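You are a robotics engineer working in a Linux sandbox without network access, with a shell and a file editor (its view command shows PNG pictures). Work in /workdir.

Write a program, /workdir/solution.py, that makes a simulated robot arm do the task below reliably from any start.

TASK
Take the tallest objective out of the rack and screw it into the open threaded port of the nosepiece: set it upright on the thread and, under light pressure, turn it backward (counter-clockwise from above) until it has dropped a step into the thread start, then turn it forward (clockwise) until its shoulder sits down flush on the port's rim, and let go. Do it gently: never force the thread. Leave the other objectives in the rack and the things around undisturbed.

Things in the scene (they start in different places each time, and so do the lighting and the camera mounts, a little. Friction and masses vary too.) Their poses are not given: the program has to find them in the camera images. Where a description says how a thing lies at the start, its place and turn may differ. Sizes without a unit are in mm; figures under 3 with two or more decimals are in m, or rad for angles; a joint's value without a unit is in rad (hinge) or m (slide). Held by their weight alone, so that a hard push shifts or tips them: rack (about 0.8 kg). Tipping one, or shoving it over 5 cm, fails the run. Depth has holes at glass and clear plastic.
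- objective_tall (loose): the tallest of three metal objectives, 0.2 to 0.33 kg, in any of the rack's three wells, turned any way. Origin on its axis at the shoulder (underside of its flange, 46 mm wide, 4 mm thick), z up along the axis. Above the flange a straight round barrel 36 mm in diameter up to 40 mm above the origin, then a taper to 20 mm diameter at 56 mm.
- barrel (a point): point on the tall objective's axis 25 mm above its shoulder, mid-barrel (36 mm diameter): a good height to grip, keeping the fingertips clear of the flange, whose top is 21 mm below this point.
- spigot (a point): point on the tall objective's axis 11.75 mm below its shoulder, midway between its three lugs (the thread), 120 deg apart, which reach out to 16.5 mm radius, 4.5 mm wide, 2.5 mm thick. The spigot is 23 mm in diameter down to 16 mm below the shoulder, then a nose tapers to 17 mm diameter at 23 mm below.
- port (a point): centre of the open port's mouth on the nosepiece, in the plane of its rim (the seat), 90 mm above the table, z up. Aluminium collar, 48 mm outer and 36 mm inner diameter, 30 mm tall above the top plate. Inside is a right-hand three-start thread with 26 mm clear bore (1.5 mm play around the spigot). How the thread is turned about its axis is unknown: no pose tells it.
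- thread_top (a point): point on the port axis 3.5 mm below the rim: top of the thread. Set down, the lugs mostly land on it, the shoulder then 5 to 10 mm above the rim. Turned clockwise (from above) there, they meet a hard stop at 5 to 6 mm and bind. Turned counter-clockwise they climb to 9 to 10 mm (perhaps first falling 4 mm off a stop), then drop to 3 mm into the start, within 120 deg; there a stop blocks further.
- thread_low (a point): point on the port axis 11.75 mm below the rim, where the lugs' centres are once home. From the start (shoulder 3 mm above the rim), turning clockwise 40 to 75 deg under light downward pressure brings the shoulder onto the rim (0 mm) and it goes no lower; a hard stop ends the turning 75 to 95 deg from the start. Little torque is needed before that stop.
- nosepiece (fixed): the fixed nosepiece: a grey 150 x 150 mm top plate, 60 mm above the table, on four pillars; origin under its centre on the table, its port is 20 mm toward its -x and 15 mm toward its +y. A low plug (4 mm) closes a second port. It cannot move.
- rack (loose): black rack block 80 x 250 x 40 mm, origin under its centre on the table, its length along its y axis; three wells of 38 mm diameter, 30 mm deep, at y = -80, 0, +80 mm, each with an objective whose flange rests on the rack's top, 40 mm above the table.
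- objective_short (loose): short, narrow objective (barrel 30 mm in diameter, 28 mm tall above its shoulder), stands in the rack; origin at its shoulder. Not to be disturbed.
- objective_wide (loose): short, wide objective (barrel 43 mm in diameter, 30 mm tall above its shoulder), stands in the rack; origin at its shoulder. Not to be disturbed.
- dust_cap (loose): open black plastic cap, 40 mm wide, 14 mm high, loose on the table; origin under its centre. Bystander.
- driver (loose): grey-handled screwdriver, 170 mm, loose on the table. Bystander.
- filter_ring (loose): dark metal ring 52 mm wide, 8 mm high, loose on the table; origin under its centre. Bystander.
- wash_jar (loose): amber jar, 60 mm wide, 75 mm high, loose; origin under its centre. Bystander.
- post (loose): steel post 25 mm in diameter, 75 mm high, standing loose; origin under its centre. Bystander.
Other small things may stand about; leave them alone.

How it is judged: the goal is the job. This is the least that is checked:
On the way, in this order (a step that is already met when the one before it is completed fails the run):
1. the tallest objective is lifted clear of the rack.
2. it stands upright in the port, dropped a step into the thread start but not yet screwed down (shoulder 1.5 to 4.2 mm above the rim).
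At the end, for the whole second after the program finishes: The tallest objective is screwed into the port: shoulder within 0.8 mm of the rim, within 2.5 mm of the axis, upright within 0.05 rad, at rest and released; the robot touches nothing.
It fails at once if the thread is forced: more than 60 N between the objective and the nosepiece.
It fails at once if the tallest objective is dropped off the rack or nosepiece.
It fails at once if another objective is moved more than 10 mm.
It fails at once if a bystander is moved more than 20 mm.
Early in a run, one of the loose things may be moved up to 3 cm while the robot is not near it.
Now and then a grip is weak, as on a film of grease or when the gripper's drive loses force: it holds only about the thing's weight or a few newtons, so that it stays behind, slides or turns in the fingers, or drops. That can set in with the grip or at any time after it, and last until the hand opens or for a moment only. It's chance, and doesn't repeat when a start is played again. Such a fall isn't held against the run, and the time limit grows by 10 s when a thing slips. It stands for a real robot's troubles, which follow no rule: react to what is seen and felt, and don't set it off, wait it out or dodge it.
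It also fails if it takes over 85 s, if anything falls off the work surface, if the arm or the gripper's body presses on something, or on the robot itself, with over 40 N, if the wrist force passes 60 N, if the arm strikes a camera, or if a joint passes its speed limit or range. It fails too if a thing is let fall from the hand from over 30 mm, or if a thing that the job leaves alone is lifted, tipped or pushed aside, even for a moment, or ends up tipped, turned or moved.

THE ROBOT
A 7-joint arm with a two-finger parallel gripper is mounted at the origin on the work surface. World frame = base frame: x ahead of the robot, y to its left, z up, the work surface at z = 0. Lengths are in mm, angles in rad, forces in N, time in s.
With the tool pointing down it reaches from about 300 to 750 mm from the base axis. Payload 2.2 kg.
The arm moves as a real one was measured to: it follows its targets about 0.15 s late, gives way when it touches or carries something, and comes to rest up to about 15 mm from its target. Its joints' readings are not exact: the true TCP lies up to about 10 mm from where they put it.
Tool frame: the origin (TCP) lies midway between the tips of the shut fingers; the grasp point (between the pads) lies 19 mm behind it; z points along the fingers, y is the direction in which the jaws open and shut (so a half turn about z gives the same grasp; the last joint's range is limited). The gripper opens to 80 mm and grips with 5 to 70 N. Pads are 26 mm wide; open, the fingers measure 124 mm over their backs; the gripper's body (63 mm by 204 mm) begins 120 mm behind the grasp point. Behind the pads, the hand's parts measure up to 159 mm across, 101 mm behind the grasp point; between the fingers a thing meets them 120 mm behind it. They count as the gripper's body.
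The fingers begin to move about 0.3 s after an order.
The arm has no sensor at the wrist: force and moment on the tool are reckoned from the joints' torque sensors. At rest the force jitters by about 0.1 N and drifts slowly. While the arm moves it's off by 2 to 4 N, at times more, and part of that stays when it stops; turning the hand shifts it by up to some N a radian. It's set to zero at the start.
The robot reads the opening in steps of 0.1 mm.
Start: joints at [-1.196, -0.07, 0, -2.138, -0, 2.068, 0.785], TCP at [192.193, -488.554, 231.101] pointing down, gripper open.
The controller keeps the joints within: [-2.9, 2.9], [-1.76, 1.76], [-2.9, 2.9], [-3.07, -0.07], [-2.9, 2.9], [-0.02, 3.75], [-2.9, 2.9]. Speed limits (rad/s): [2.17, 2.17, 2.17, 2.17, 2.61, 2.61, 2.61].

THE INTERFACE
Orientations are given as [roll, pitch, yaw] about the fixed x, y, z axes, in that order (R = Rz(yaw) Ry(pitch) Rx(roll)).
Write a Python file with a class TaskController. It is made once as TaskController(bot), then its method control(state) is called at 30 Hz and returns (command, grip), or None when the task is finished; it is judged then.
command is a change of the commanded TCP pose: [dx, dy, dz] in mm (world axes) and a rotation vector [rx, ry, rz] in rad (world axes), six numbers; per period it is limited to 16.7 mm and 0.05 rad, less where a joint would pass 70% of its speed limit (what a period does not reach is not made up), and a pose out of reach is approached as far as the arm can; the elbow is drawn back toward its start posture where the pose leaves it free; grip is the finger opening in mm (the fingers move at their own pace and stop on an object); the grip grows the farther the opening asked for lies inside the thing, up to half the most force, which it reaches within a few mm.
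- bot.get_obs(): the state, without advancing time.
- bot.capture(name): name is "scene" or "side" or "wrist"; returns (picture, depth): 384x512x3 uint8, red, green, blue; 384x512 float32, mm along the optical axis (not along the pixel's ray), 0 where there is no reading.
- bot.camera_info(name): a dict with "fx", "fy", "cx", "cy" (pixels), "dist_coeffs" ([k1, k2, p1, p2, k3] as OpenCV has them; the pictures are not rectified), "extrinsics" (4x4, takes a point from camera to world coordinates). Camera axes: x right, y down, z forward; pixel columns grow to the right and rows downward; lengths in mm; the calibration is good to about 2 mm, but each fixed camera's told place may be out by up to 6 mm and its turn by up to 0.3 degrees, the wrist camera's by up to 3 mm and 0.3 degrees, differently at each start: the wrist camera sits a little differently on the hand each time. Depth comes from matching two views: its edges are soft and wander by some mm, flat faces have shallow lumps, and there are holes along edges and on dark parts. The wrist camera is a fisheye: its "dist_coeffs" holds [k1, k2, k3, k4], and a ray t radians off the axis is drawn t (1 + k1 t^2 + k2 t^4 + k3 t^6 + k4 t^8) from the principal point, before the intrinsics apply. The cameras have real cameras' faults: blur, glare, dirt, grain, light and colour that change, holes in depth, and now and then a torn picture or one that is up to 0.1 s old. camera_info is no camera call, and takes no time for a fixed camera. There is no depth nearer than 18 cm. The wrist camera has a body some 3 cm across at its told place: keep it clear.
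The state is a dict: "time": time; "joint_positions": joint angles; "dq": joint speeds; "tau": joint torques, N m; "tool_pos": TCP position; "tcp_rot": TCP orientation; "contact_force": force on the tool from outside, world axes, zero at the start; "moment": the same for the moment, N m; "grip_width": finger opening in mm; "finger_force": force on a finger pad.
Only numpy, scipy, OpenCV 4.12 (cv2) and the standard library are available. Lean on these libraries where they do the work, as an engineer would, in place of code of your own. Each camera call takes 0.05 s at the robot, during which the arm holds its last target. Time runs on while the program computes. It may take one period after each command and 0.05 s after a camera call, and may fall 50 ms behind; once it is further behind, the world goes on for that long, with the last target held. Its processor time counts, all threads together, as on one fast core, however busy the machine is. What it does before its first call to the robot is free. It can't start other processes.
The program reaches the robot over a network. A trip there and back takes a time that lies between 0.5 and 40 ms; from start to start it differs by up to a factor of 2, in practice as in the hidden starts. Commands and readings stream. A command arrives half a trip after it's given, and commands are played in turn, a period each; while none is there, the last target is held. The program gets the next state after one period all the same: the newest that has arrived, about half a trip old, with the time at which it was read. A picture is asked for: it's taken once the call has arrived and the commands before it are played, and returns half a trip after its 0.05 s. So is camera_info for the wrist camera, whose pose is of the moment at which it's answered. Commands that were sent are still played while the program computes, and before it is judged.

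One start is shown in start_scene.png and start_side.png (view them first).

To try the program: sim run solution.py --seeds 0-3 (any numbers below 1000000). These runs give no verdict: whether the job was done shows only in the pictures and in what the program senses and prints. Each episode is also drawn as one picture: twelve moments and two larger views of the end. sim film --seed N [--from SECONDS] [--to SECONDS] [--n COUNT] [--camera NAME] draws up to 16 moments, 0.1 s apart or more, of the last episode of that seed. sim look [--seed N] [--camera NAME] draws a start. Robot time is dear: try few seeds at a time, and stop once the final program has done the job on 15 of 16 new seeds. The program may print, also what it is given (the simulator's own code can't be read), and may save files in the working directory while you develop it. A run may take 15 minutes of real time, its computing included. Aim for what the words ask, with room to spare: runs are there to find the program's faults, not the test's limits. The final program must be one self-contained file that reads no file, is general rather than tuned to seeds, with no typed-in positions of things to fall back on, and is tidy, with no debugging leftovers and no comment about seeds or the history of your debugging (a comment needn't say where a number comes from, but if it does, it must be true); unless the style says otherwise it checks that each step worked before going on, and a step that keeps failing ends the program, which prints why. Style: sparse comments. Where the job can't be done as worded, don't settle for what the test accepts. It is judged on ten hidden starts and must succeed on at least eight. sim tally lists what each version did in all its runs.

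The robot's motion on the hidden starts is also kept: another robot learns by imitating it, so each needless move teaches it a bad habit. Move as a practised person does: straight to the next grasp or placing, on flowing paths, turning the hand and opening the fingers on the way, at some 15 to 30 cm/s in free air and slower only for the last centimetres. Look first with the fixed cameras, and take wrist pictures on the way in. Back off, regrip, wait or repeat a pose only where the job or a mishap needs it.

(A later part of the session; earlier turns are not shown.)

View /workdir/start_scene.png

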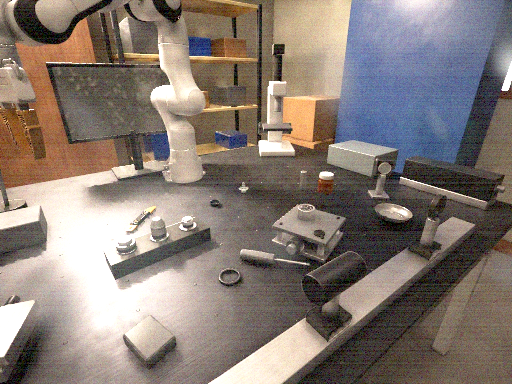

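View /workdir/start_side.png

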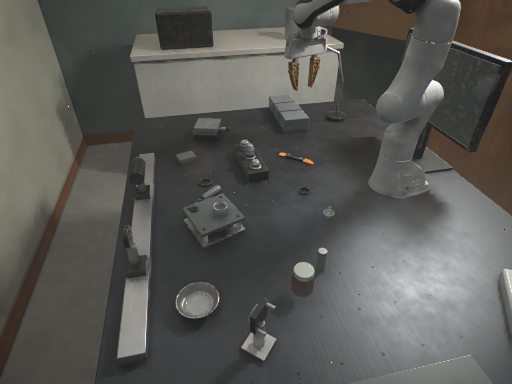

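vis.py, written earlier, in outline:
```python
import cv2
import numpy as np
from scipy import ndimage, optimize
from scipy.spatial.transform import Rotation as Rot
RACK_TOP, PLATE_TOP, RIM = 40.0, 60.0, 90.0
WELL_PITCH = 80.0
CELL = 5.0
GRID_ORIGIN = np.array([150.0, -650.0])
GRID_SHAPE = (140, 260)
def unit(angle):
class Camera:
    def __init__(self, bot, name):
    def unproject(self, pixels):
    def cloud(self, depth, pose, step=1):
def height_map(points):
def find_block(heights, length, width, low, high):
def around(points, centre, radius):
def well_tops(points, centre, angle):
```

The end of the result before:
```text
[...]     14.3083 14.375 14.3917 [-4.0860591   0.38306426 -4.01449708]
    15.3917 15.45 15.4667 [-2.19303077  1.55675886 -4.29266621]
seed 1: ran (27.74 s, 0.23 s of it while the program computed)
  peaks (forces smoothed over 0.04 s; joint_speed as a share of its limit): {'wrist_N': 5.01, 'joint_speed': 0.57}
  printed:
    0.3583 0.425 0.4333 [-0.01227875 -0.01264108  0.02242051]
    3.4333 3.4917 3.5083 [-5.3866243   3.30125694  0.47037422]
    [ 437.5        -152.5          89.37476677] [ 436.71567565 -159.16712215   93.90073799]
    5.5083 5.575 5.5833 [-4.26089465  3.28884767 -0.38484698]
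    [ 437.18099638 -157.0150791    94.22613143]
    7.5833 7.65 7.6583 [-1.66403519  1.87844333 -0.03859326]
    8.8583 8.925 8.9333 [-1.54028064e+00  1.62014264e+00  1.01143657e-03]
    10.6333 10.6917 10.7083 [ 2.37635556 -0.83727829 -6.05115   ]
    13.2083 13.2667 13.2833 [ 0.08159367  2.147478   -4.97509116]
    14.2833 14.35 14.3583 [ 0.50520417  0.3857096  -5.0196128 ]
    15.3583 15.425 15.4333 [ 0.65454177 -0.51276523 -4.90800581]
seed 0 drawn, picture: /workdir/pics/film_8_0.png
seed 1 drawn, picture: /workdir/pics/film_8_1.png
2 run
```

```bash
cd /workdir; ls d; cat > pl.py <<'E'
import numpy as np,cv2
COL=[(0,0,220),(0,150,0),(220,0,0),(0,0,0),(200,0,200)]
def plot(t,panels,tags=None,W=1700,H=190):
    out=[];t=np.array(t);X=(60+(t-t[0])/(t[-1]-t[0])*(W-70)).astype(int)
    for name,Y in panels:
        Y=np.array(Y,float).reshape(len(t),-1);im=np.full((H,W,3),255,np.uint8);lo,hi=np.nanmin(Y),np.nanmax(Y)+1e-9
        f=lambda y:(H-10-(y-lo)/(hi-lo)*(H-25))
        for v in np.linspace(lo,hi,5):
            cv2.line(im,(60,int(f(v))),(W,int(f(v))),(225,)*3);cv2.putText(im,'%.4g'%v,(0,int(f(v))+4),0,.4,(0,0,0))
        for s in range(int(t[0])+1,int(t[-1])+1):
            x=int(np.interp(s,t,X));cv2.line(im,(x,0),(x,H),(225,)*3);cv2.putText(im,str(s),(x,H-1),0,.35,(0,0,0))
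        for j in range(Y.shape[1]): cv2.polylines(im,[np.c_[X,f(Y[:,j])].astype(np.int32)],False,COL[j%5],1,cv2.LINE_AA)
        cv2.putText(im,name,(65,12),0,.5,(0,0,0))
        if tags and not out:
            for i in range(1,len(t)):
                if tags[i]!=tags[i-1]: cv2.putText(im,'|'+tags[i],(X[i],28+12*(i%3)),0,.4,(0,100,200))
        out.append(im)
    return np.vstack(out)
E
cat > t2.py <<'E'
from vis import *;from pl import *;import pickle,glob
fs=sorted(glob.glob('d/m*.pkl'));rows=[]
for f in fs:
    log,pics=pickle.load(open(f,'rb'))
    ims=[p[0][...,::-1] for p in pics[1:]];rows+=[np.hstack(ims[:4]),np.hstack(ims[4:])]
cv2.imwrite('b.png',np.vstack(rows))
log,pics=pickle.load(open(fs[0],'rb'))
g=lambda k:np.array([l[0][k] for l in log]);c=np.array([l[1] for l in log]);y=np.array([l[2] for l in log])
e=(Rot.from_euler('xyz',g('tcp_rot'))*Rot.from_euler('xyz',np.c_[y*0+np.pi,y*0,y]).inv()).as_rotvec()
cv2.imwrite('a.png',plot(g('time'),[('pos',g('tool_pos')),('err',np.clip(g('tool_pos')-c,-12,12)),('roterr',np.clip(e,-.04,.04)),('F',g('contact_force')),('M',g('moment')),('grip',np.c_[g('grip_width'),g('finger_force')])],[l[3] for l in log]))
print(g('grip_width')[-1],g('finger_force')[-1])
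E
python3 t2.py
```

View /workdir/a.png

View /workdir/b.png

```text
m1095408.pkl
m1098202.pkl
p1095408.pkl
p1098202.pkl
p1101740.pkl
p1111512.pkl
p1113940.pkl
p1114717.pkl
33.39 34.8548288540951
```

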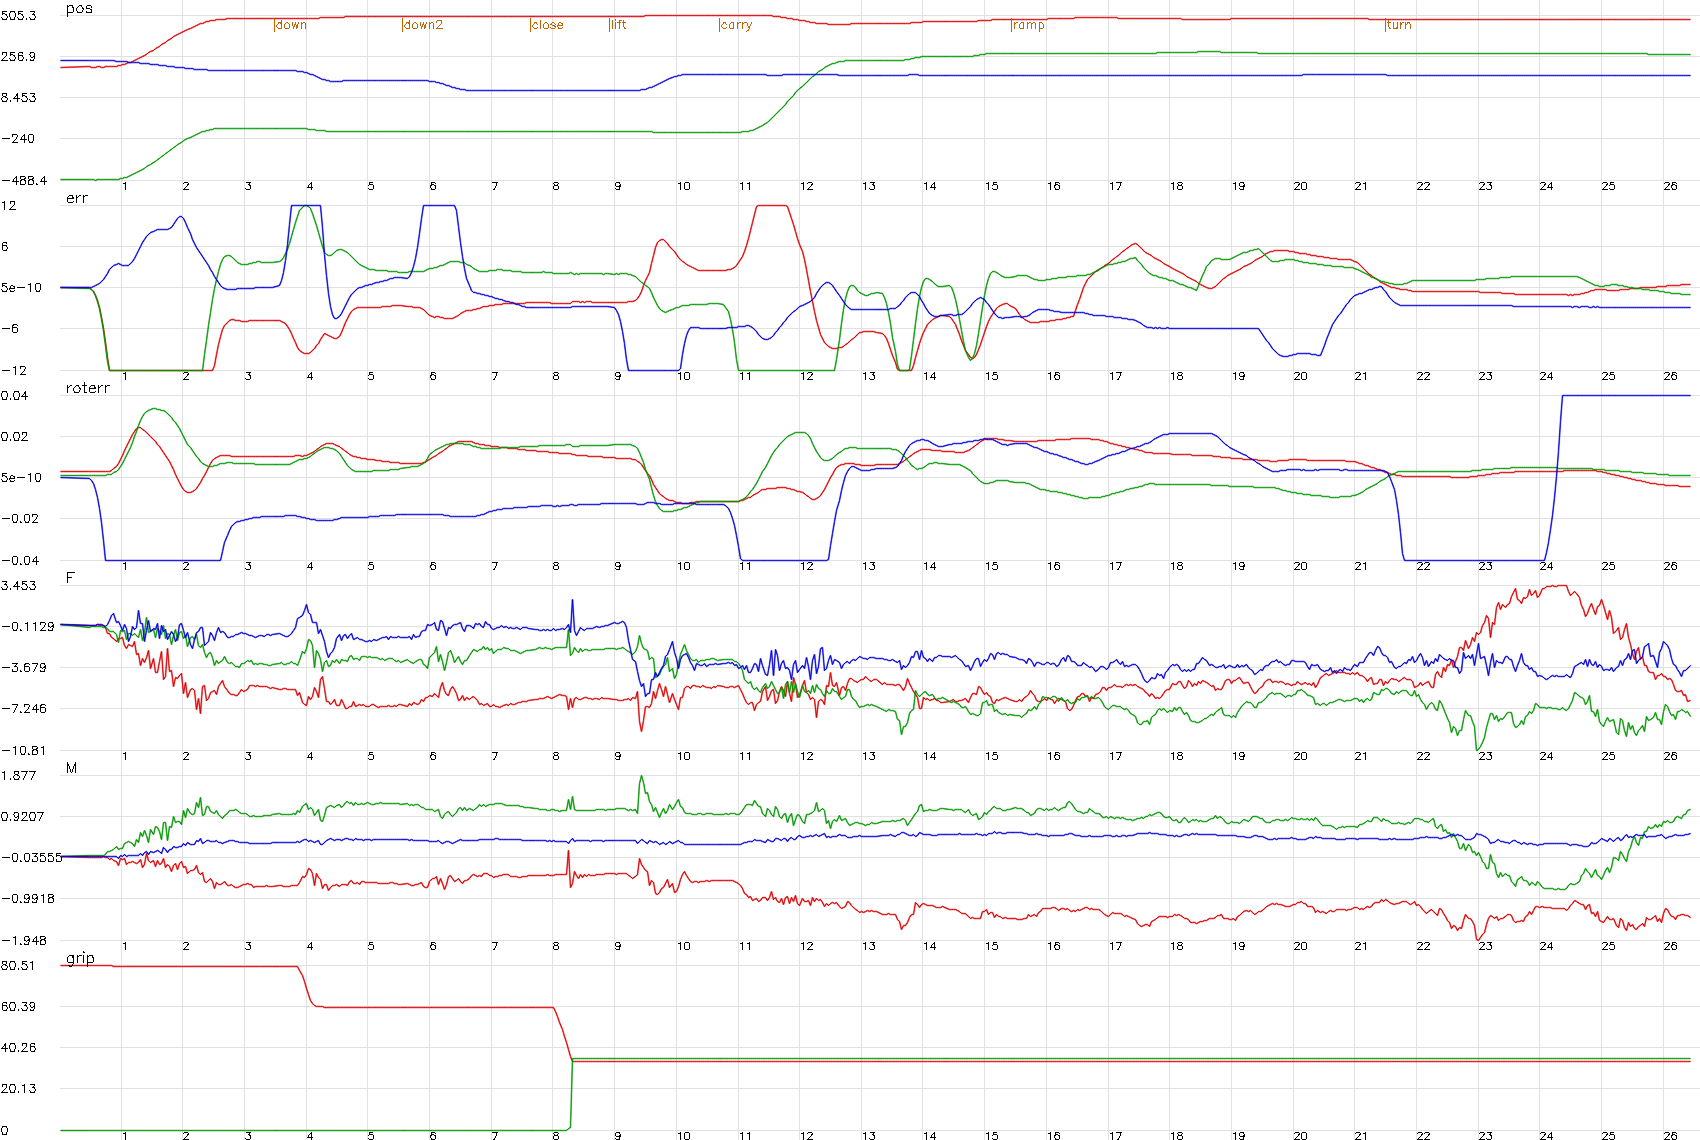

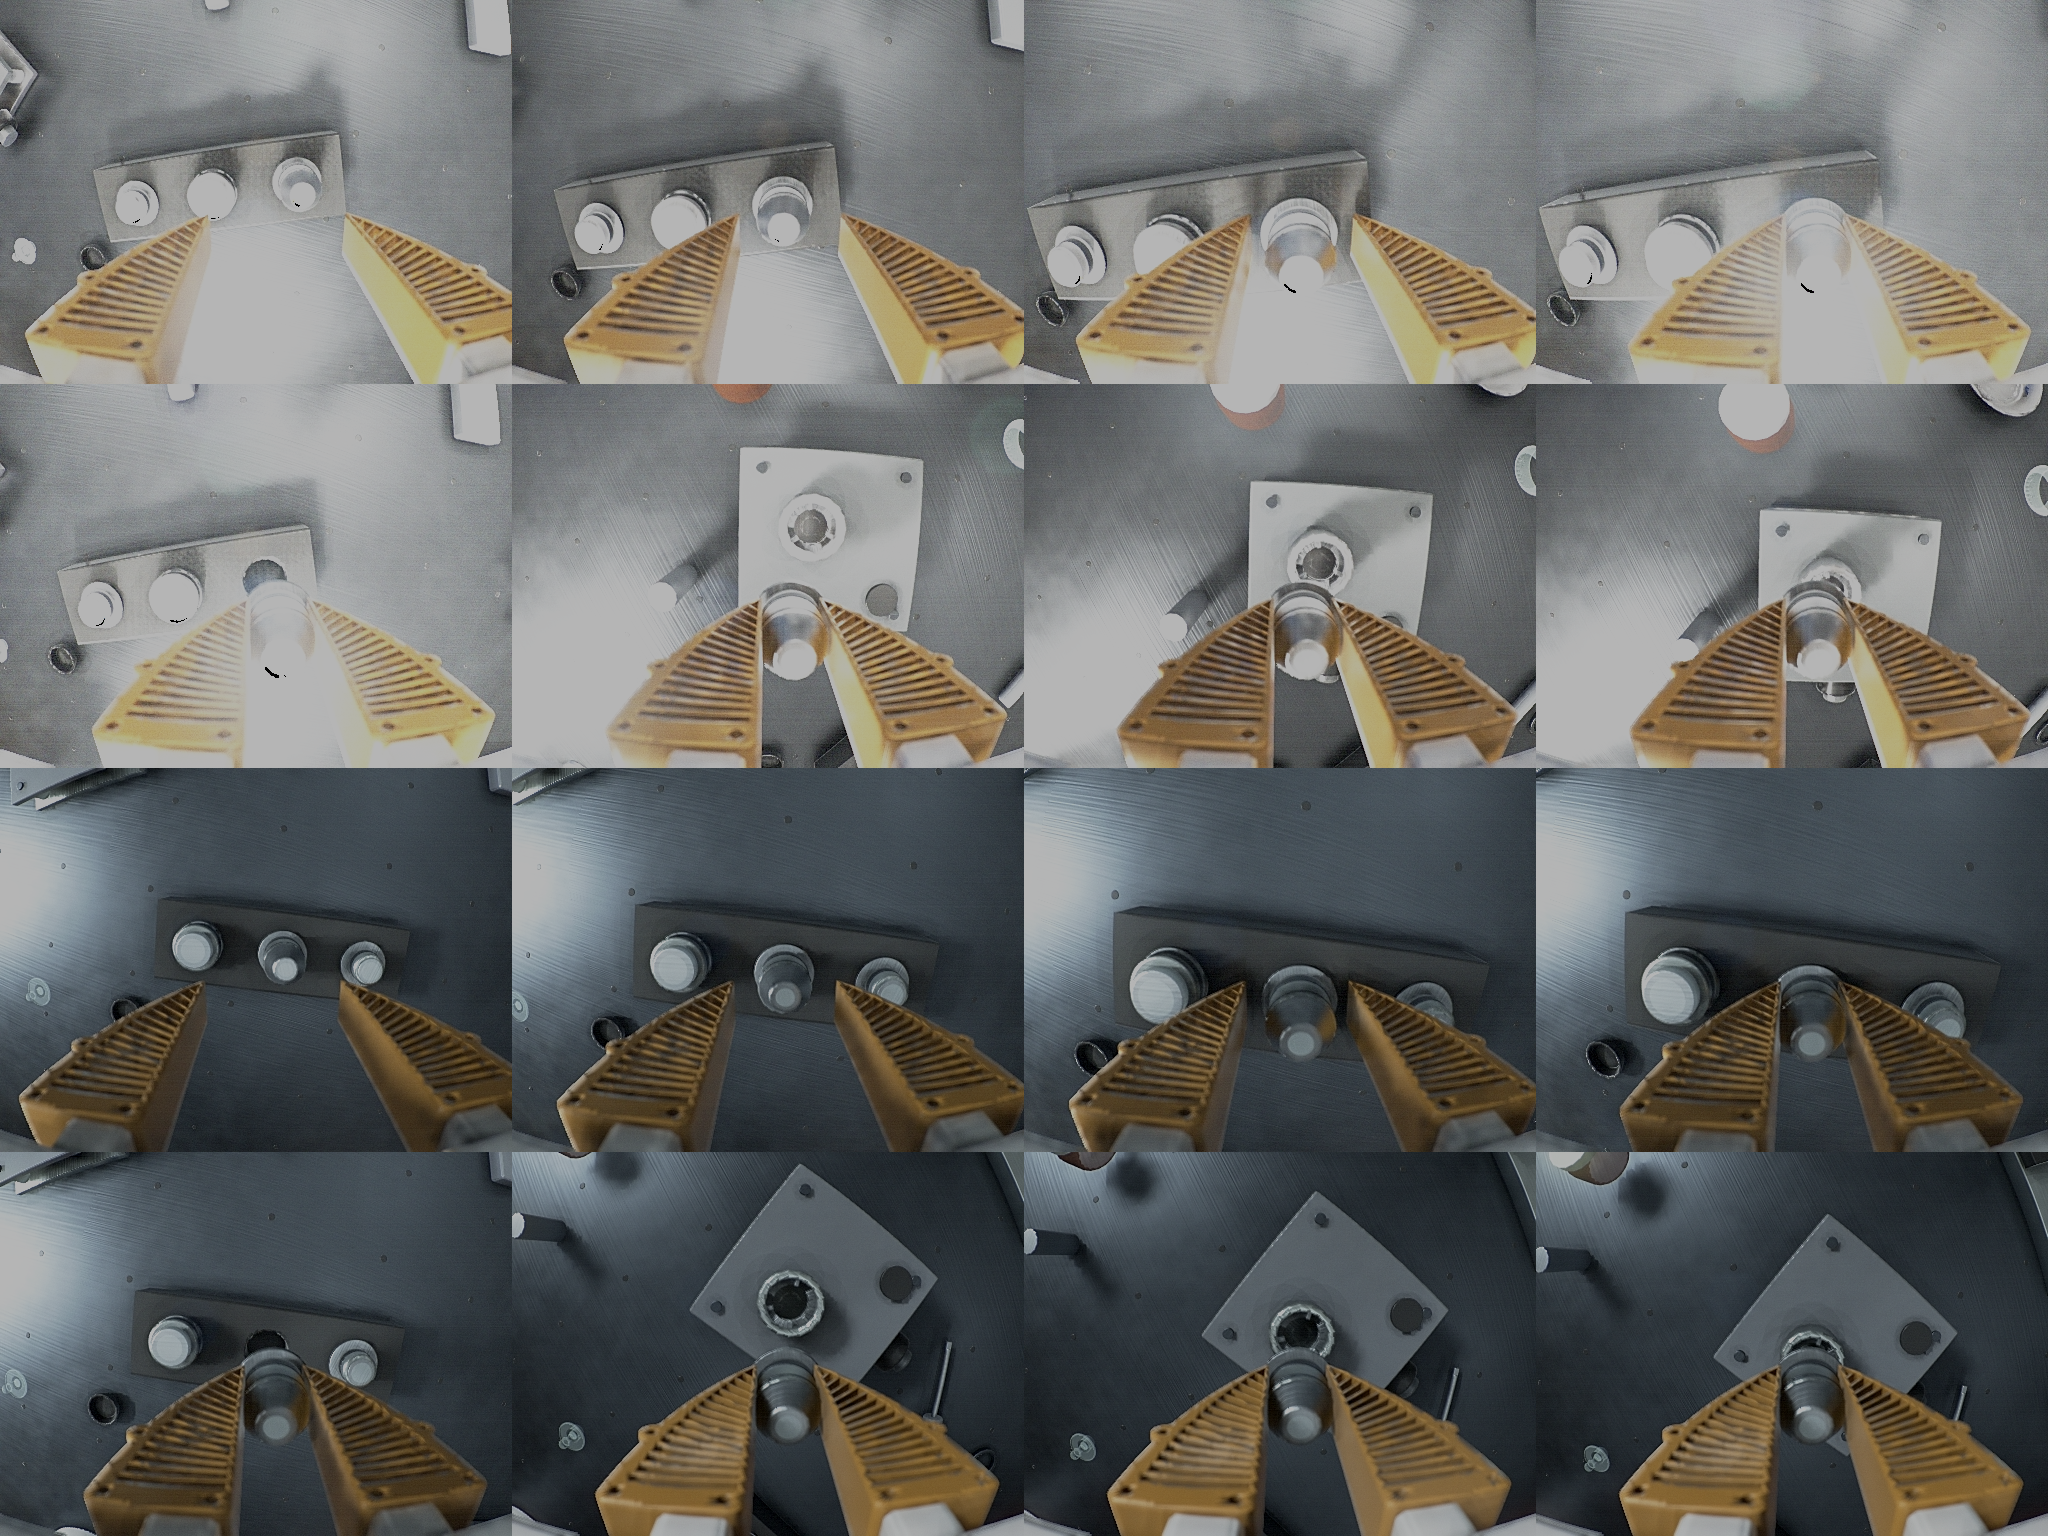

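```bash
cd /workdir; cat > t3.py <<'E'
from vis import *;from pl import *;import pickle,glob,v
np.set_printoptions(precision=4,suppress=True)
fs=sorted(glob.glob('d/m*.pkl'));rows=[]
for f in fs:
    log,pics=pickle.load(open(f,'rb'));a=[];b=[]
    for k in (1,2,3,6,7):
        im,d,i,st=pics[k];P=v.cloud(i,d)
        c=cv2.applyColorMap(np.clip((P[...,2]-20)*3,0,255).astype(np.uint8),cv2.COLORMAP_TURBO);c[d==0]=0
        y0={1:120,2:140,3:170,6:90,7:120}[k]
        cr=lambda x:cv2.resize(x[y0:y0+133,215:348],None,fx=3,fy=3,interpolation=cv2.INTER_CUBIC)
        a.append(cr(im[...,::-1]));b.append(cr(c))
    for im,d,i,st in pics:
        P=v.cloud(i,d)[d>0]; Q=P[abs(P[:,2])<14];A=np.c_[Q[:,:2]-st['tool_pos'][:2],np.ones(len(Q))];m=np.ones(len(Q),bool)
        for _ in range(4):
            x=np.linalg.lstsq(A[m],Q[m,2],rcond=None)[0];r=Q[:,2]-A@x;m=abs(r)<3*np.median(abs(r))
        z=P[:,2]-np.c_[P[:,:2]-st['tool_pos'][:2],np.ones(len(P))]@x
        print(st['tool_pos'][2].round(),x,r[m].std().round(2),np.median(z[abs(z-40)<4]).round(2),np.median(z[abs(z-60)<4]).round(2))
    rows+=[np.hstack(a),np.hstack(b)]
cv2.imwrite('b.png',np.vstack(rows))
ims=[]
for f in sorted(glob.glob('d/p*.pkl')):
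    o=pickle.load(open(f,'rb'));ims.append(cv2.resize(o['wrist'][1][0][0][195:,:,::-1],None,fx=2,fy=2,interpolation=cv2.INTER_CUBIC))
cv2.imwrite('a.png',np.hstack([np.vstack(ims[:3]),np.vstack(ims[3:])]))
E
python3 t3.py
```

View /workdir/b.png

View /workdir/a.png

```text
229.0 [-0.0018 -0.0225  6.5625] 0.79 39.59 61.34
170.0 [ 0.0133 -0.0159  6.1814] 0.73 40.04 59.84
111.0 [ 0.0133 -0.0154  5.9184] 0.68 39.97 60.12
51.0 [ 0.014  -0.0144  5.7374] 0.63 39.99 59.71
51.0 [ 0.0141 -0.0144  5.7711] 0.63 39.98 59.86
148.0 [ 0.0138 -0.0153  6.5006] 0.71 39.93 60.19
142.0 [ 0.0206 -0.0008  6.0396] 0.7 41.13 59.81
141.0 [ 0.021  -0.0002  6.2402] 0.69 40.14 59.77
141.0 [0.0211 0.0005 6.3943] 0.69 40.13 59.74
229.0 [-0.0046 -0.0235  3.842 ] 0.8 39.95 61.32
170.0 [ 0.0139 -0.0178  3.6727] 0.74 40.18 60.07
110.0 [ 0.0144 -0.017   3.7657] 0.68 40.2 60.19
52.0 [ 0.0149 -0.0156  3.747 ] 0.63 40.19 59.83
52.0 [ 0.015  -0.0155  3.8018] 0.63 40.16 59.87
146.0 [ 0.0148 -0.017   3.9094] 0.71 40.16 60.03
140.0 [ 0.0226 -0.0093  4.342 ] 0.69 40.73 60.13
140.0 [ 0.023  -0.0087  4.5192] 0.7 40.52 60.13
140.0 [ 0.0233 -0.0081  4.6213] 0.69 40.45 60.1
```

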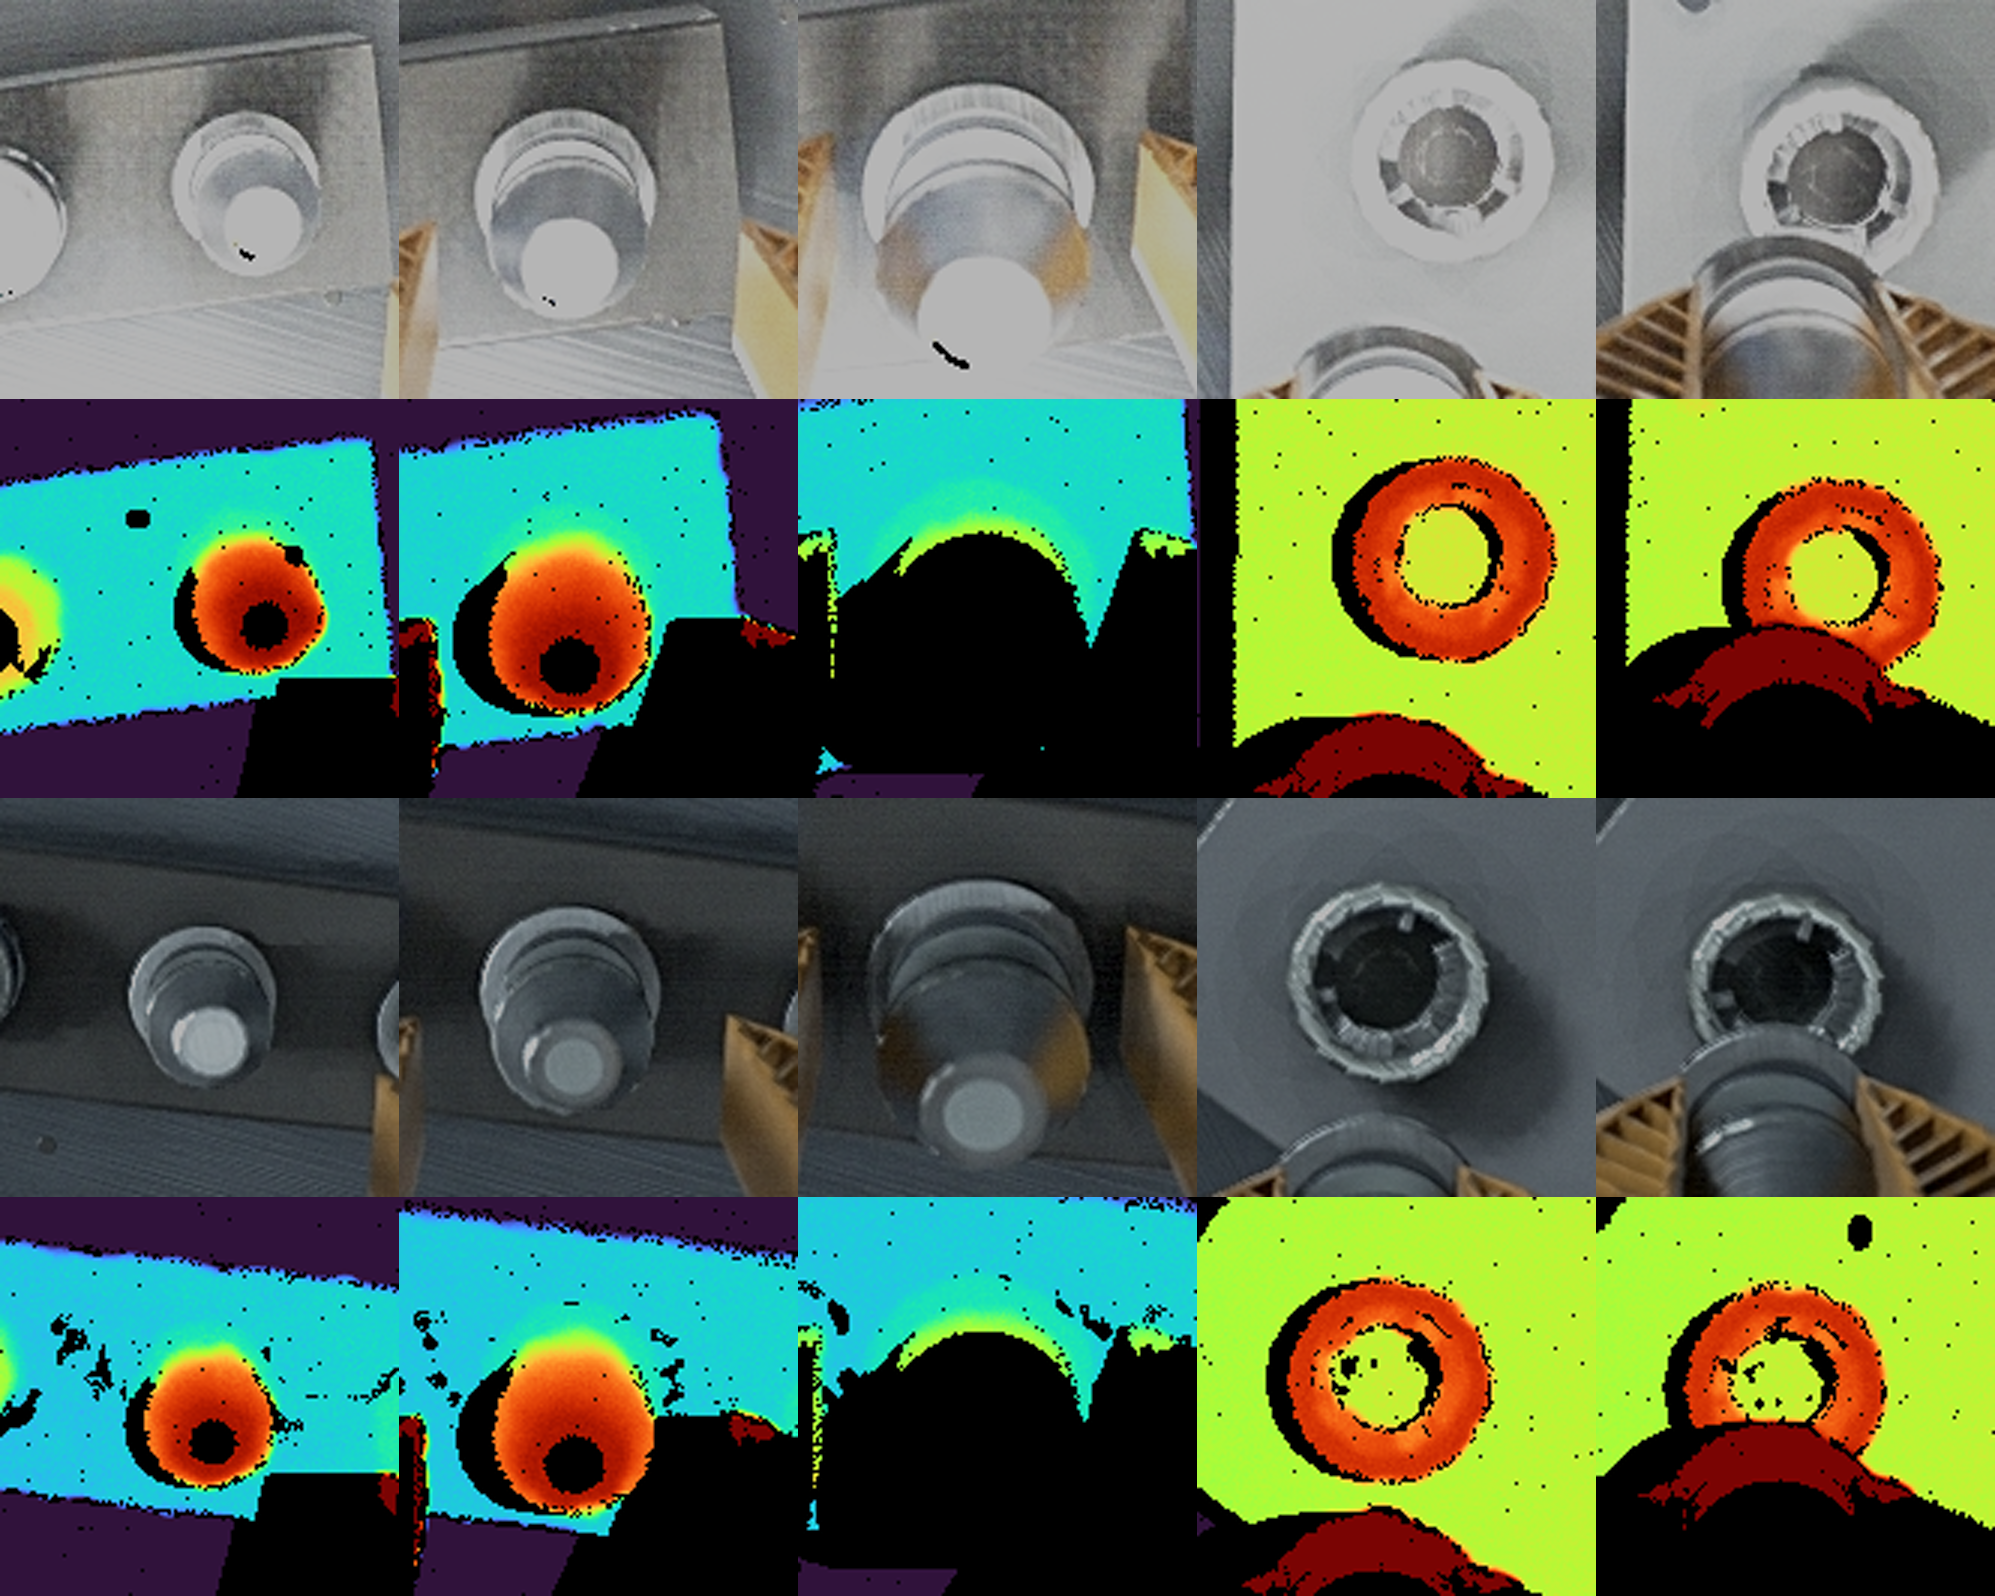

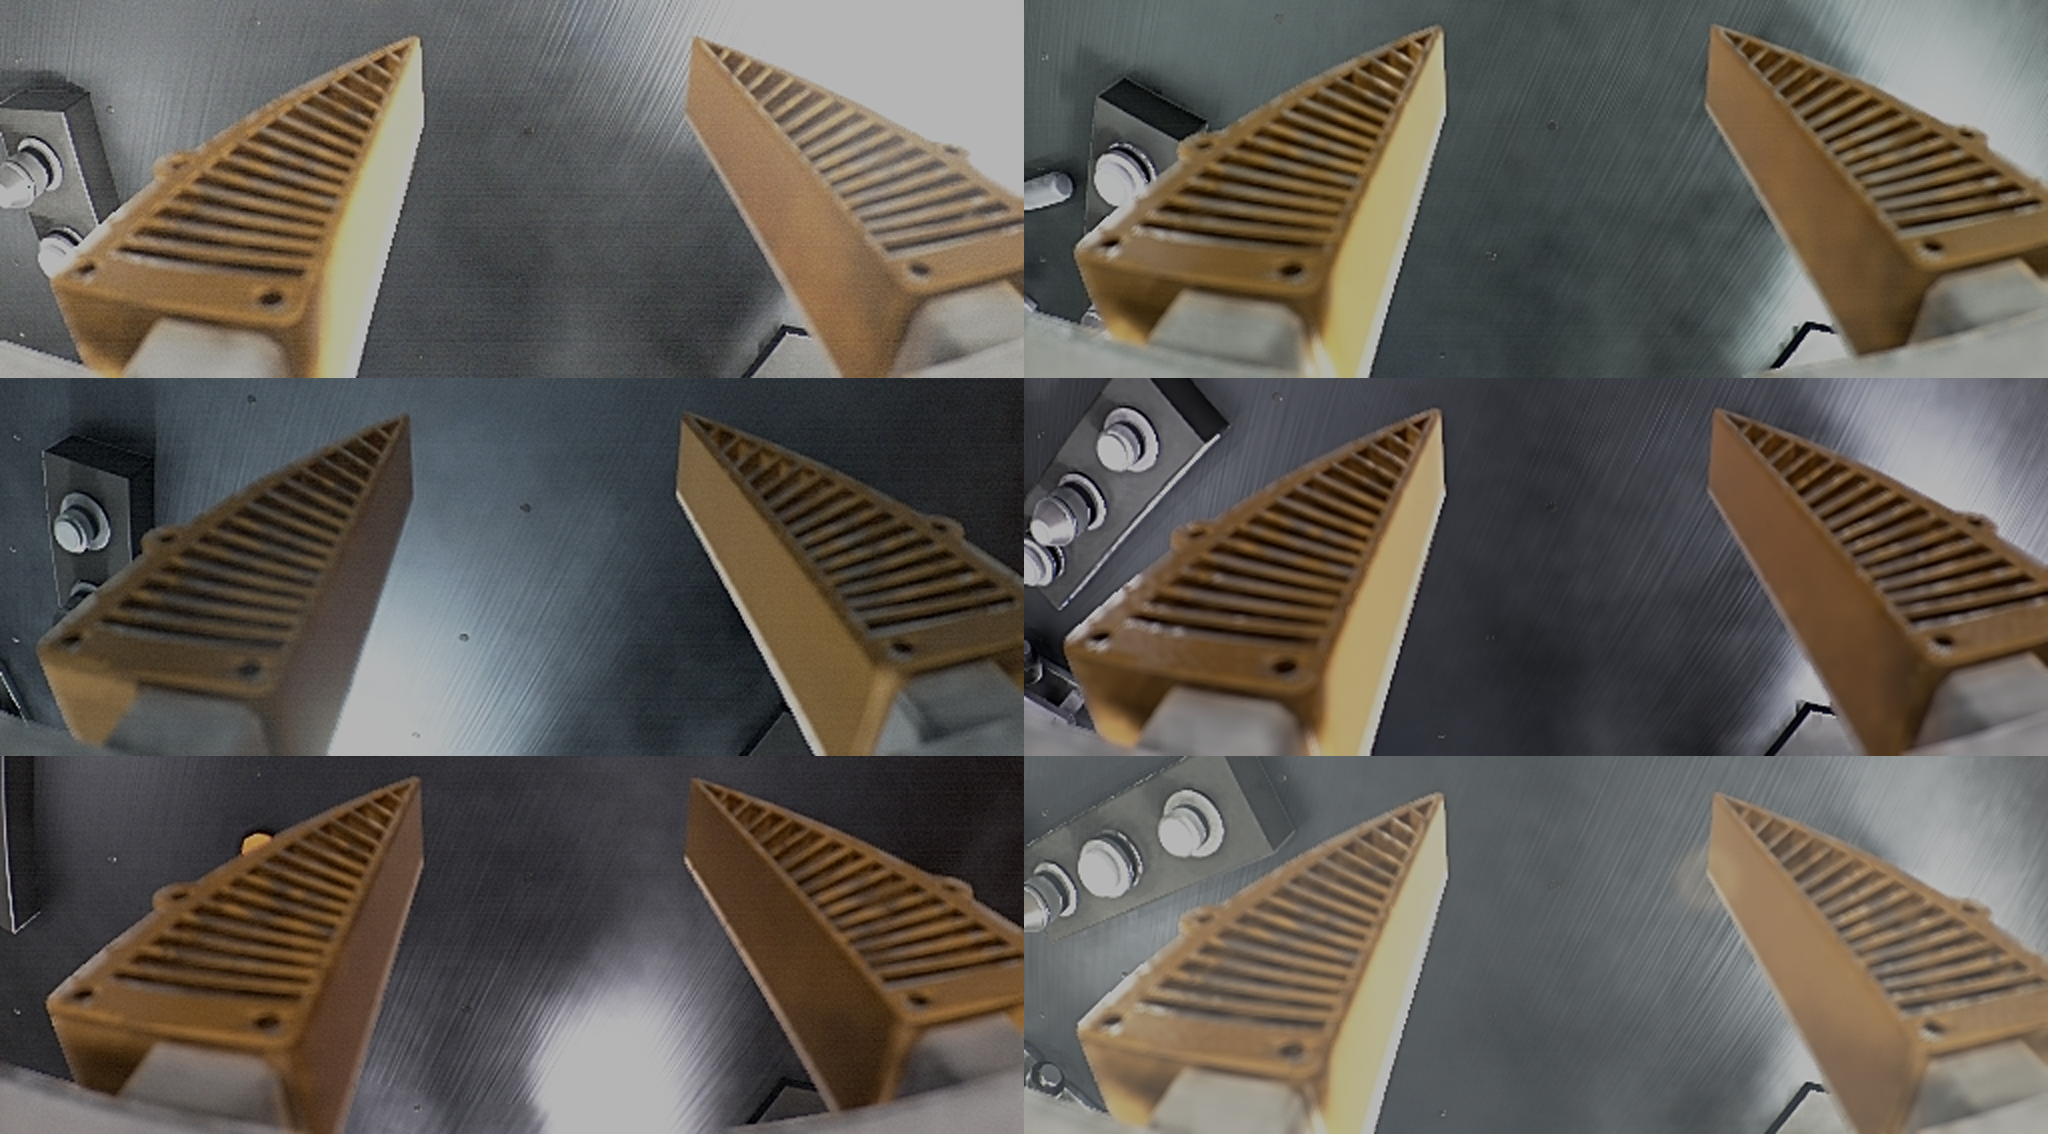

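```bash
cd /workdir; cat > idn.py <<'E'
from vis import *;from pl import *;import pickle,glob
from scipy.signal import savgol_filter as sg
np.set_printoptions(precision=4,suppress=True,linewidth=150)
LINKS=[(0,333,0),(0,0,-1),(0,316,1),(82.5,0,1),(-82.5,384,-1),(0,0,1),(88,0,1)]
def jac(q,tcp):
    R,p,ax,og=np.eye(3),np.zeros(3),[],[]
    for (a,d,tw),t in zip(LINKS,q):
        p=p+a*R[:,0];R=R@Rot.from_euler('XZ',[tw*np.pi/2,t]).as_matrix();p=p+d*R[:,2];ax.append(R[:,2]);og.append(p)
    ax=np.array(ax);jac.off=R.T@(tcp-p)
    return np.vstack([np.cross(ax,tcp-np.array(og)).T,ax.T])
D=[]
for f in sorted(glob.glob('d/m*.pkl')):
    log,_=pickle.load(open(f,'rb'));log=log[1:]
    g=lambda k:np.array([l[0][k] for l in log]);c=np.array([l[1] for l in log]);y=np.array([l[2] for l in log]);t=g('time')
    q=g('joint_positions');J=np.array([jac(a,b) for a,b in zip(q,g('tool_pos'))]);J[:,:3]/=1000
    D.append(dict(t=t,c=c,y=y,q=q,dq=g('dq'),ddq=sg(g('dq'),5,2,deriv=1,delta=1/30,axis=0),J=J,p=g('tool_pos'),R=Rot.from_euler('xyz',g('tcp_rot')),w=(t>9.3)*1.))
print(jac.off)
def res(x,show=False):
    out=[]
    for d in D:
        t=d['t'];c=np.array([np.interp(t-x[0],t,v) for v in d['c'].T]).T;y=np.interp(t-x[0],t,d['y'])
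        e=np.c_[(d['p']-c)/1000,(d['R']*Rot.from_euler('xyz',np.c_[y*0+np.pi,y*0+.003,y]).inv()).as_rotvec()]
        s=np.zeros_like(d['q']);dq=np.diff(d['q'],axis=0)
        for i in range(len(dq)): s[i+1]=s[i]+(np.sign(dq[i])-s[i])*(1-np.exp(-abs(dq[i])/np.exp(x[1])))
        u=x[2:9]*s+x[9:16]*d['dq']+x[16:23]*d['ddq']+x[23:30]*d['J'][:,2]*d['w'][:,None]+x[30:37]
        m=-np.einsum('nij,nj->ni',d['J'],u);r=(e-m)*[1e3,1e3,1e3,300,300,300];out.append(r)
        if show and d is D[0]: cv2.imwrite('a.png',plot(t,[('e',np.clip(e[:,:3]*1e3,-12,12)),('res',r[:,:3]),('rres',r[:,3:]/300),('dq1357',np.clip(d['dq'][:,::2],-.06,.06)),('dq246',np.clip(d['dq'][:,1::2],-.06,.06))]))
    return np.r_[np.vstack(out).ravel(),x[23:]*300]
x=np.r_[.05,-7,[.005]*7,[.08]*7,[0]*21]
o=optimize.least_squares(res,x,loss='soft_l1',x_scale='jac',max_nfev=25);x=o.x
print(x[0],np.exp(x[1]));print(x[2:].reshape(-1,7));print(res(x,True).std())
E
python3 idn.py
```

View /workdir/a.png

```text
[  0.   -0.  312.3]
0.2472734186797062 0.0005880286448873842
[[-0.0007  0.0027 -0.0006  0.001   0.0101  0.0146  0.0221]
 [-0.0516 -0.0081 -0.0566 -0.0168 -0.0986  0.0043 -0.0143]
 [ 0.0047  0.0049  0.0068  0.0026  0.0069  0.0019 -0.011 ]
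 [ 0.      0.0051 -0.001   0.0245 -0.0021 -0.1956 -0.    ]
 [ 0.001  -0.0028 -0.0008 -0.0023 -0.0035  0.0036  0.0009]]
1.9831058624946558
```

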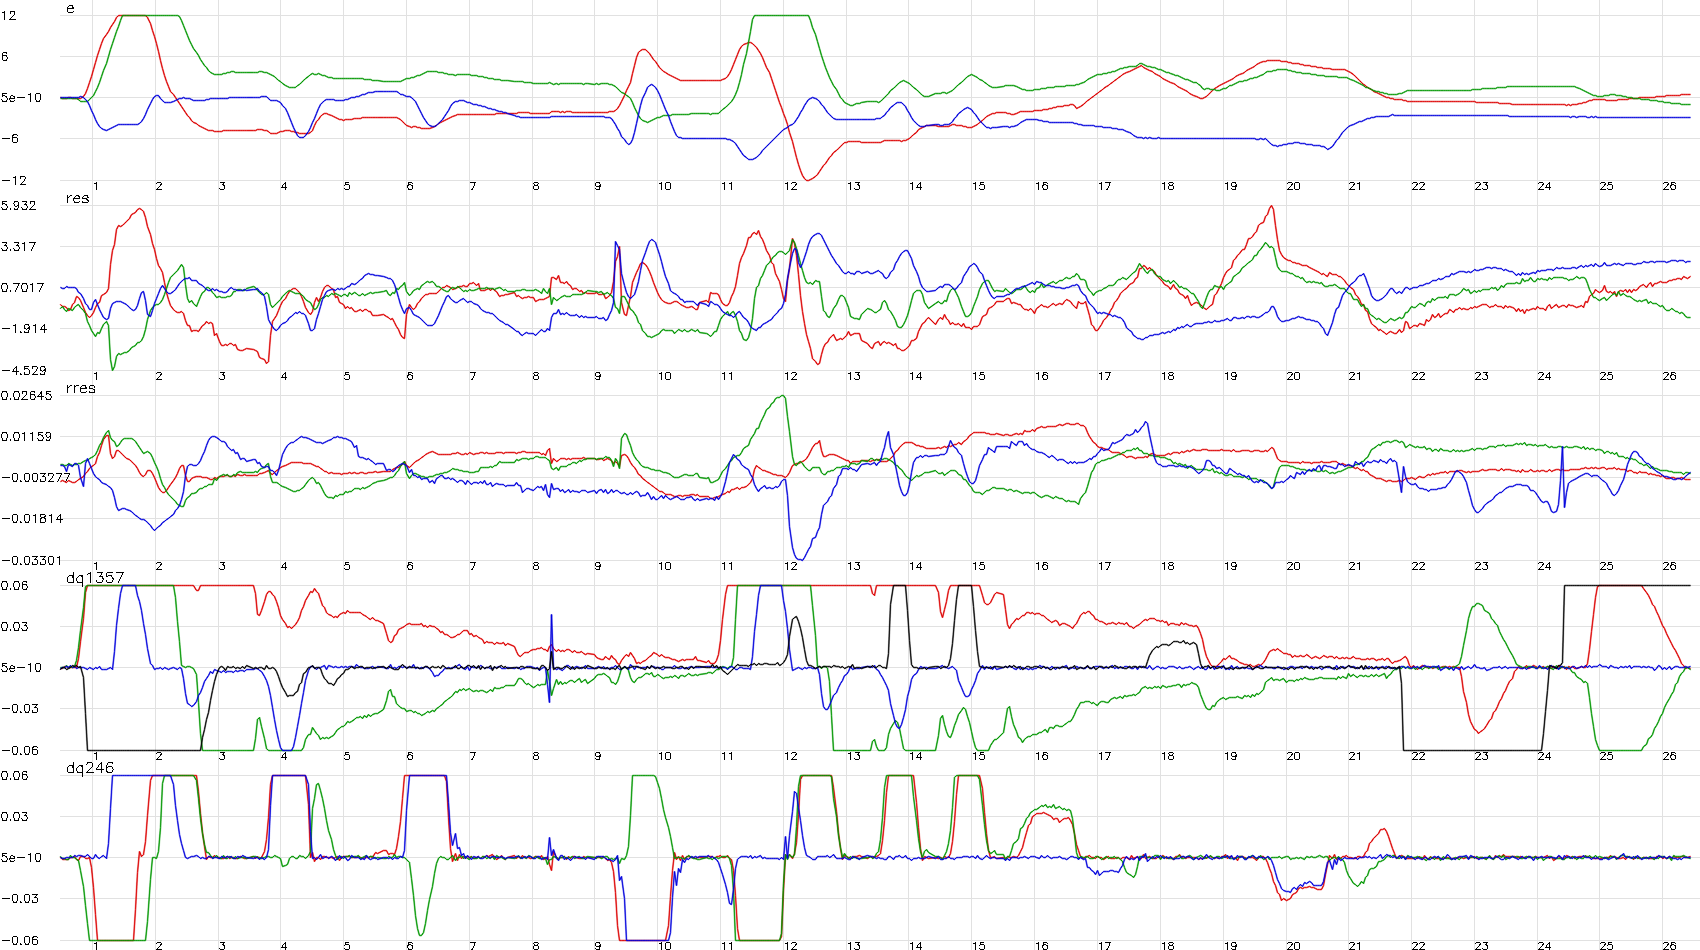

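```bash
cd /workdir; cat > vis2.py <<'E'


def fingertip_shift(camera, mount, picture):
    """How far the fingertips appear from their true place, in tool x and y; None if unseen."""
    rgb = cv2.GaussianBlur(picture.astype(np.float32), (0, 0), 0.8)
    warmth = (rgb[..., 0] - rgb[..., 2]) / (rgb.sum(2) + 30)
    rays = camera.rays @ mount[:3, :3].T.astype(np.float32)
    x, y = (mount[i, 3] - mount[2, 3] * rays[..., i] / rays[..., 2] for i in (0, 1))
    tips = []
    for side in (-1, 1):
        window = (np.abs(x - 5) < 16) & (np.abs(side * y - 44) < 14)
        level = np.percentile(warmth[window], [25, 90])
        mask = cv2.morphologyEx(np.uint8(window & (warmth > level.mean())), cv2.MORPH_CLOSE, np.ones((3, 3)))
        labels, count = ndimage.label(mask)
        if count == 0 or level[1] - level[0] < 0.05:
            return None
        finger = labels == 1 + np.bincount(labels[labels > 0] - 1).argmax()
        front = np.sort(x[finger])[-12:].mean()
        tips.append([front, side * np.sort(side * y[finger & (x > front - 12)])[:20].mean()])
    shift = np.mean(tips, 0) - [TIP_CORNER, 0]
    return shift if abs(tips[0][0] - tips[1][0]) < 2 and np.abs(shift).max() < 5 else None


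class View:
    """A wrist depth picture, levelled on the table: z is the true height, x and y follow the arm."""

    def __init__(self, camera, depth, mount, position, rotation):
        valid = depth > 0
        turn = (rotation.as_matrix() @ mount[:3, :3]).astype(np.float32)
        eye = rotation.apply(mount[:3, 3])
        points = (camera.rays[valid] * depth[valid, None]) @ turn.T + eye.astype(np.float32)
        floor = points[::40]
        floor = floor[np.abs(floor[:, 2] + position[2]) < 25].astype(float)
        plane = np.array([0, 0, -position[2]])
        self.ok = len(floor) > 200
        if self.ok:
            basis = np.c_[floor[:, :2], np.ones(len(floor))]
            error = floor[:, 2] - np.median(floor[:, 2])
            for _ in range(5):
                keep = np.abs(error) <= 3 * np.median(np.abs(error))
                plane = np.linalg.lstsq(basis[keep], floor[keep, 2], rcond=None)[0]
                error = floor[:, 2] - basis @ plane
        self.tilt = np.array([plane[1], -plane[0]])
        self.level = Rot.from_rotvec([*self.tilt, 0])
        self.position, self.rotation = position, rotation
        self.tcp = np.array([*position[:2], -plane[2]])
        self.points = points @ self.level.as_matrix().astype(np.float32) + self.tcp.astype(np.float32)
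        self.eye = self.level.inv().apply(eye) + self.tcp

    def to_arm(self, point):
        return self.position + self.level.apply(point - self.tcp)

    def from_arm(self, point):
        return self.tcp + self.level.inv().apply(point - self.position)

    def objective(self, guess, radius):
        """Shoulder centre of the tall objective standing near guess, or None."""
        points = around(self.points, guess, radius + 20)
        points = points[(points[:, 2] > guess[2] + 33) & (points[:, 2] < min(guess[2] + 72, self.tcp[2] - 6))]
        top = points[points[:, 2] > guess[2] + 44]
        if len(top) < 40:
            return None
        start = np.median(top, 0)
        points = around(points, start, 24).astype(float)
        height = np.percentile(points[:, 2], 96) - 56

        def misfit(c):
            r, z = np.hypot(*(points[:, :2] - c[:2]).T), points[:, 2] - c[2]
            return np.max([r - 18, (r - 18 + (z - 40) / 2) / 1.118, z - 56], 0)

        fit = optimize.least_squares(misfit, np.array([*start[:2], height], float), loss="cauchy", f_scale=0.7, max_nfev=15)
        return fit.x if np.median(np.abs(fit.fun)) < 1.2 else None

    def ring(self, guess, inner, outer, reach):
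        """Centre of a flat ring near guess, of which an arc may be all that shows, or None."""
        points = around(self.points, guess, outer + reach + 45).astype(float)
        face = around(points, guess, outer + reach)
        face = face[np.abs(face[:, 2] - guess[2]) < 2.0]
        below = points[points[:, 2] < guess[2] - 15]
        if len(face) < 80:
            return None
        face, below = (self.eye[:2] + (p - self.eye)[:, :2] * ((guess[2] - self.eye[2]) / (p - self.eye)[:, 2:])
                       for p in (face, below))
        steps = np.arange(-reach, reach + 1, 1.5)
        centres = guess[:2] + np.dstack(np.meshgrid(steps, steps)).reshape(-1, 2)
        middle, half = (outer + inner) / 2, (outer - inner) / 2
        below = around(below, guess, outer + reach)
        votes = [(np.abs(cdist(centres, p[::5]) - middle) < half).sum(1) for p in (face, below)]
        start = centres[np.argmax(votes[0] - votes[1])]
        below = around(below, start, outer + 4)

        def misfit(c):
            off = [np.abs(np.hypot(*(p - c).T) - middle) - half for p in (face, below)]
            return 0.4 * np.logaddexp(0, np.r_[off[0], -off[1]] / 0.4)

        fit = optimize.least_squares(misfit, start, loss="cauchy", f_scale=0.7, max_nfev=15)
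        return np.array([*fit.x, guess[2]]) if np.mean(fit.fun[:len(face)] > 1.5) < 0.25 else None

    def held(self):
        """Shoulder centre of the objective between the fingers, from the front of its flange, or None."""
        points = around(self.points, self.tcp, 32)
        local = (self.rotation.inv() * self.level).apply(points - self.tcp)
        local_ok = (local[:, 0] > 8) & (np.abs(local[:, 1]) < 14) & (local[:, 2] > -3) & (local[:, 2] < 36)
        if local_ok.sum() < 60:
            return None
        points, local = points[local_ok], local[local_ok]
        depth = np.sqrt(23 ** 2 - local[:, 1] ** 2) - local[:, 0]
        depth -= np.percentile(depth, 3)
        top = np.median(points[(depth > 0.5) & (depth < 3), 2])
        centre = self.ring(np.array([*self.tcp[:2], top]), 16, 23, 8)
        return None if centre is None else centre - [0, 0, 4]
E
cat > t4.py <<'E'
from vis import *;import pickle,glob,time
from scipy.spatial.distance import cdist
TIP_CORNER=8
exec(open('vis2.py').read().replace("    shift = np.mean","    print(np.round(tips,2).ravel(),end=' ')\n    shift = np.mean"))
np.set_printoptions(precision=2,suppress=True)
class B:
    def __init__(s,o):s.o=o
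    def camera_info(s,n):return s.o[n][0]
for f in sorted(glob.glob('d/p*.pkl')):
    o=pickle.load(open(f,'rb'));cam=Camera(B(o),'wrist');st=o['st'];T=np.eye(4);T[:3,:3]=Rot.from_euler('xyz',st['tcp_rot']).as_matrix();T[:3,3]=st['tool_pos'];M=np.linalg.inv(T)@cam.pose
    for c in o['wrist'][1][:2]: print(f,fingertip_shift(cam,M,c[0]))
def tl(px):
    r=cam.unproject(px)@M[:3,:3].T;return M[:3,3]-r*M[2,3]/r[:,2:]
print(tl([[208,213.3],[211,257.5],[347.5,213.5],[342.5,253]]))
for f in sorted(glob.glob('d/m*.pkl')):
    log,pics=pickle.load(open(f,'rb'))
    for k,(im,d,i,st) in enumerate(pics):
        t=time.time();v=View(cam,d,M,st['tool_pos'],Rot.from_euler('xyz',st['tcp_rot']));t1=time.time()
        if k in(1,2): o=v.objective(np.r_[st['tool_pos'][:2],40],45);print('obj',o,v.to_arm(o))
        if k>=5: o=v.held();print('held',v.rotation.inv().apply(v.to_arm(o)-v.position))
        if k>=6: o=v.ring(np.r_[pics[8][3]['tool_pos'][:2],90],16,24,20);print('port',v.to_arm(o))
        print('   ',round(t1-t,3),round(time.time()-t1,3))
E
python3 t4.py
```

```text
[ 10.09 -41.26   9.83  42.01] d/p1095408.pkl [1.96 0.38]
[  9.73 -41.59   9.83  42.04] d/p1095408.pkl [1.78 0.22]
[ 10.12 -43.16  10.59  38.61] d/p1098202.pkl [ 2.36 -2.28]
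[ 10.22 -43.14  10.49  38.58] d/p1098202.pkl [ 2.35 -2.28]
[ 14.28 -40.12  14.41  41.28] d/p1101740.pkl None
[ 14.28 -40.14  14.3   41.41] d/p1101740.pkl None
[ 12.83 -41.14  13.22  39.93] d/p1111512.pkl None
[ 12.83 -41.02  13.22  39.96] d/p1111512.pkl None
[ 11.72 -40.68  11.81  41.05] d/p1113940.pkl [3.76 0.18]
[ 11.72 -40.89  11.81  41.05] d/p1113940.pkl [3.76 0.08]
[ 10.39 -40.18   9.98  41.04] d/p1114717.pkl [2.19 0.43]
[ 10.39 -40.18   9.98  41.04] d/p1114717.pkl [2.19 0.43]
[[ 11.29 -39.87   0.  ]
 [-17.04 -39.28   0.  ]
 [ 10.92  42.71   0.  ]
 [-14.73  41.72   0.  ]]
    0.013 0.0
obj [ 492.9  -197.51   39.27] [ 494.55 -199.49   45.94]
    0.008 0.01
obj [ 493.15 -196.49   39.14] [ 494.04 -197.49   45.08]
    0.008 0.01
    0.008 0.0
    0.009 0.0
held [-1.64  0.95  5.27]
    0.008 0.014
held [-1.76  0.81  5.38]
port [488.94 265.32  96.76]
    0.008 0.056
held [-1.72  0.71  5.16]
port [489.39 266.5   96.69]
    0.008 0.038
held [-1.77  0.66  5.09]
port [488.7  266.21  96.62]
    0.008 0.026
    0.009 0.0
obj [ 433.71 -158.72   39.7 ] [ 435.45 -160.99   43.64]
    0.009 0.008
obj [ 434.1  -157.95   39.75] [ 435.05 -159.09   43.47]
    0.008 0.01
    0.009 0.0
    0.009 0.0
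held [-2.25 -2.51  7.82]
    0.007 0.014
held [-2.   -2.34  7.86]
port [591.57 143.1   94.53]
    0.008 0.044
held [-2.15 -2.7   7.84]
port [591.95 143.34  94.62]
    0.006 0.034
held [-1.99 -2.19  7.67]
port [592.04 143.68  94.68]
    0.007 0.028
```

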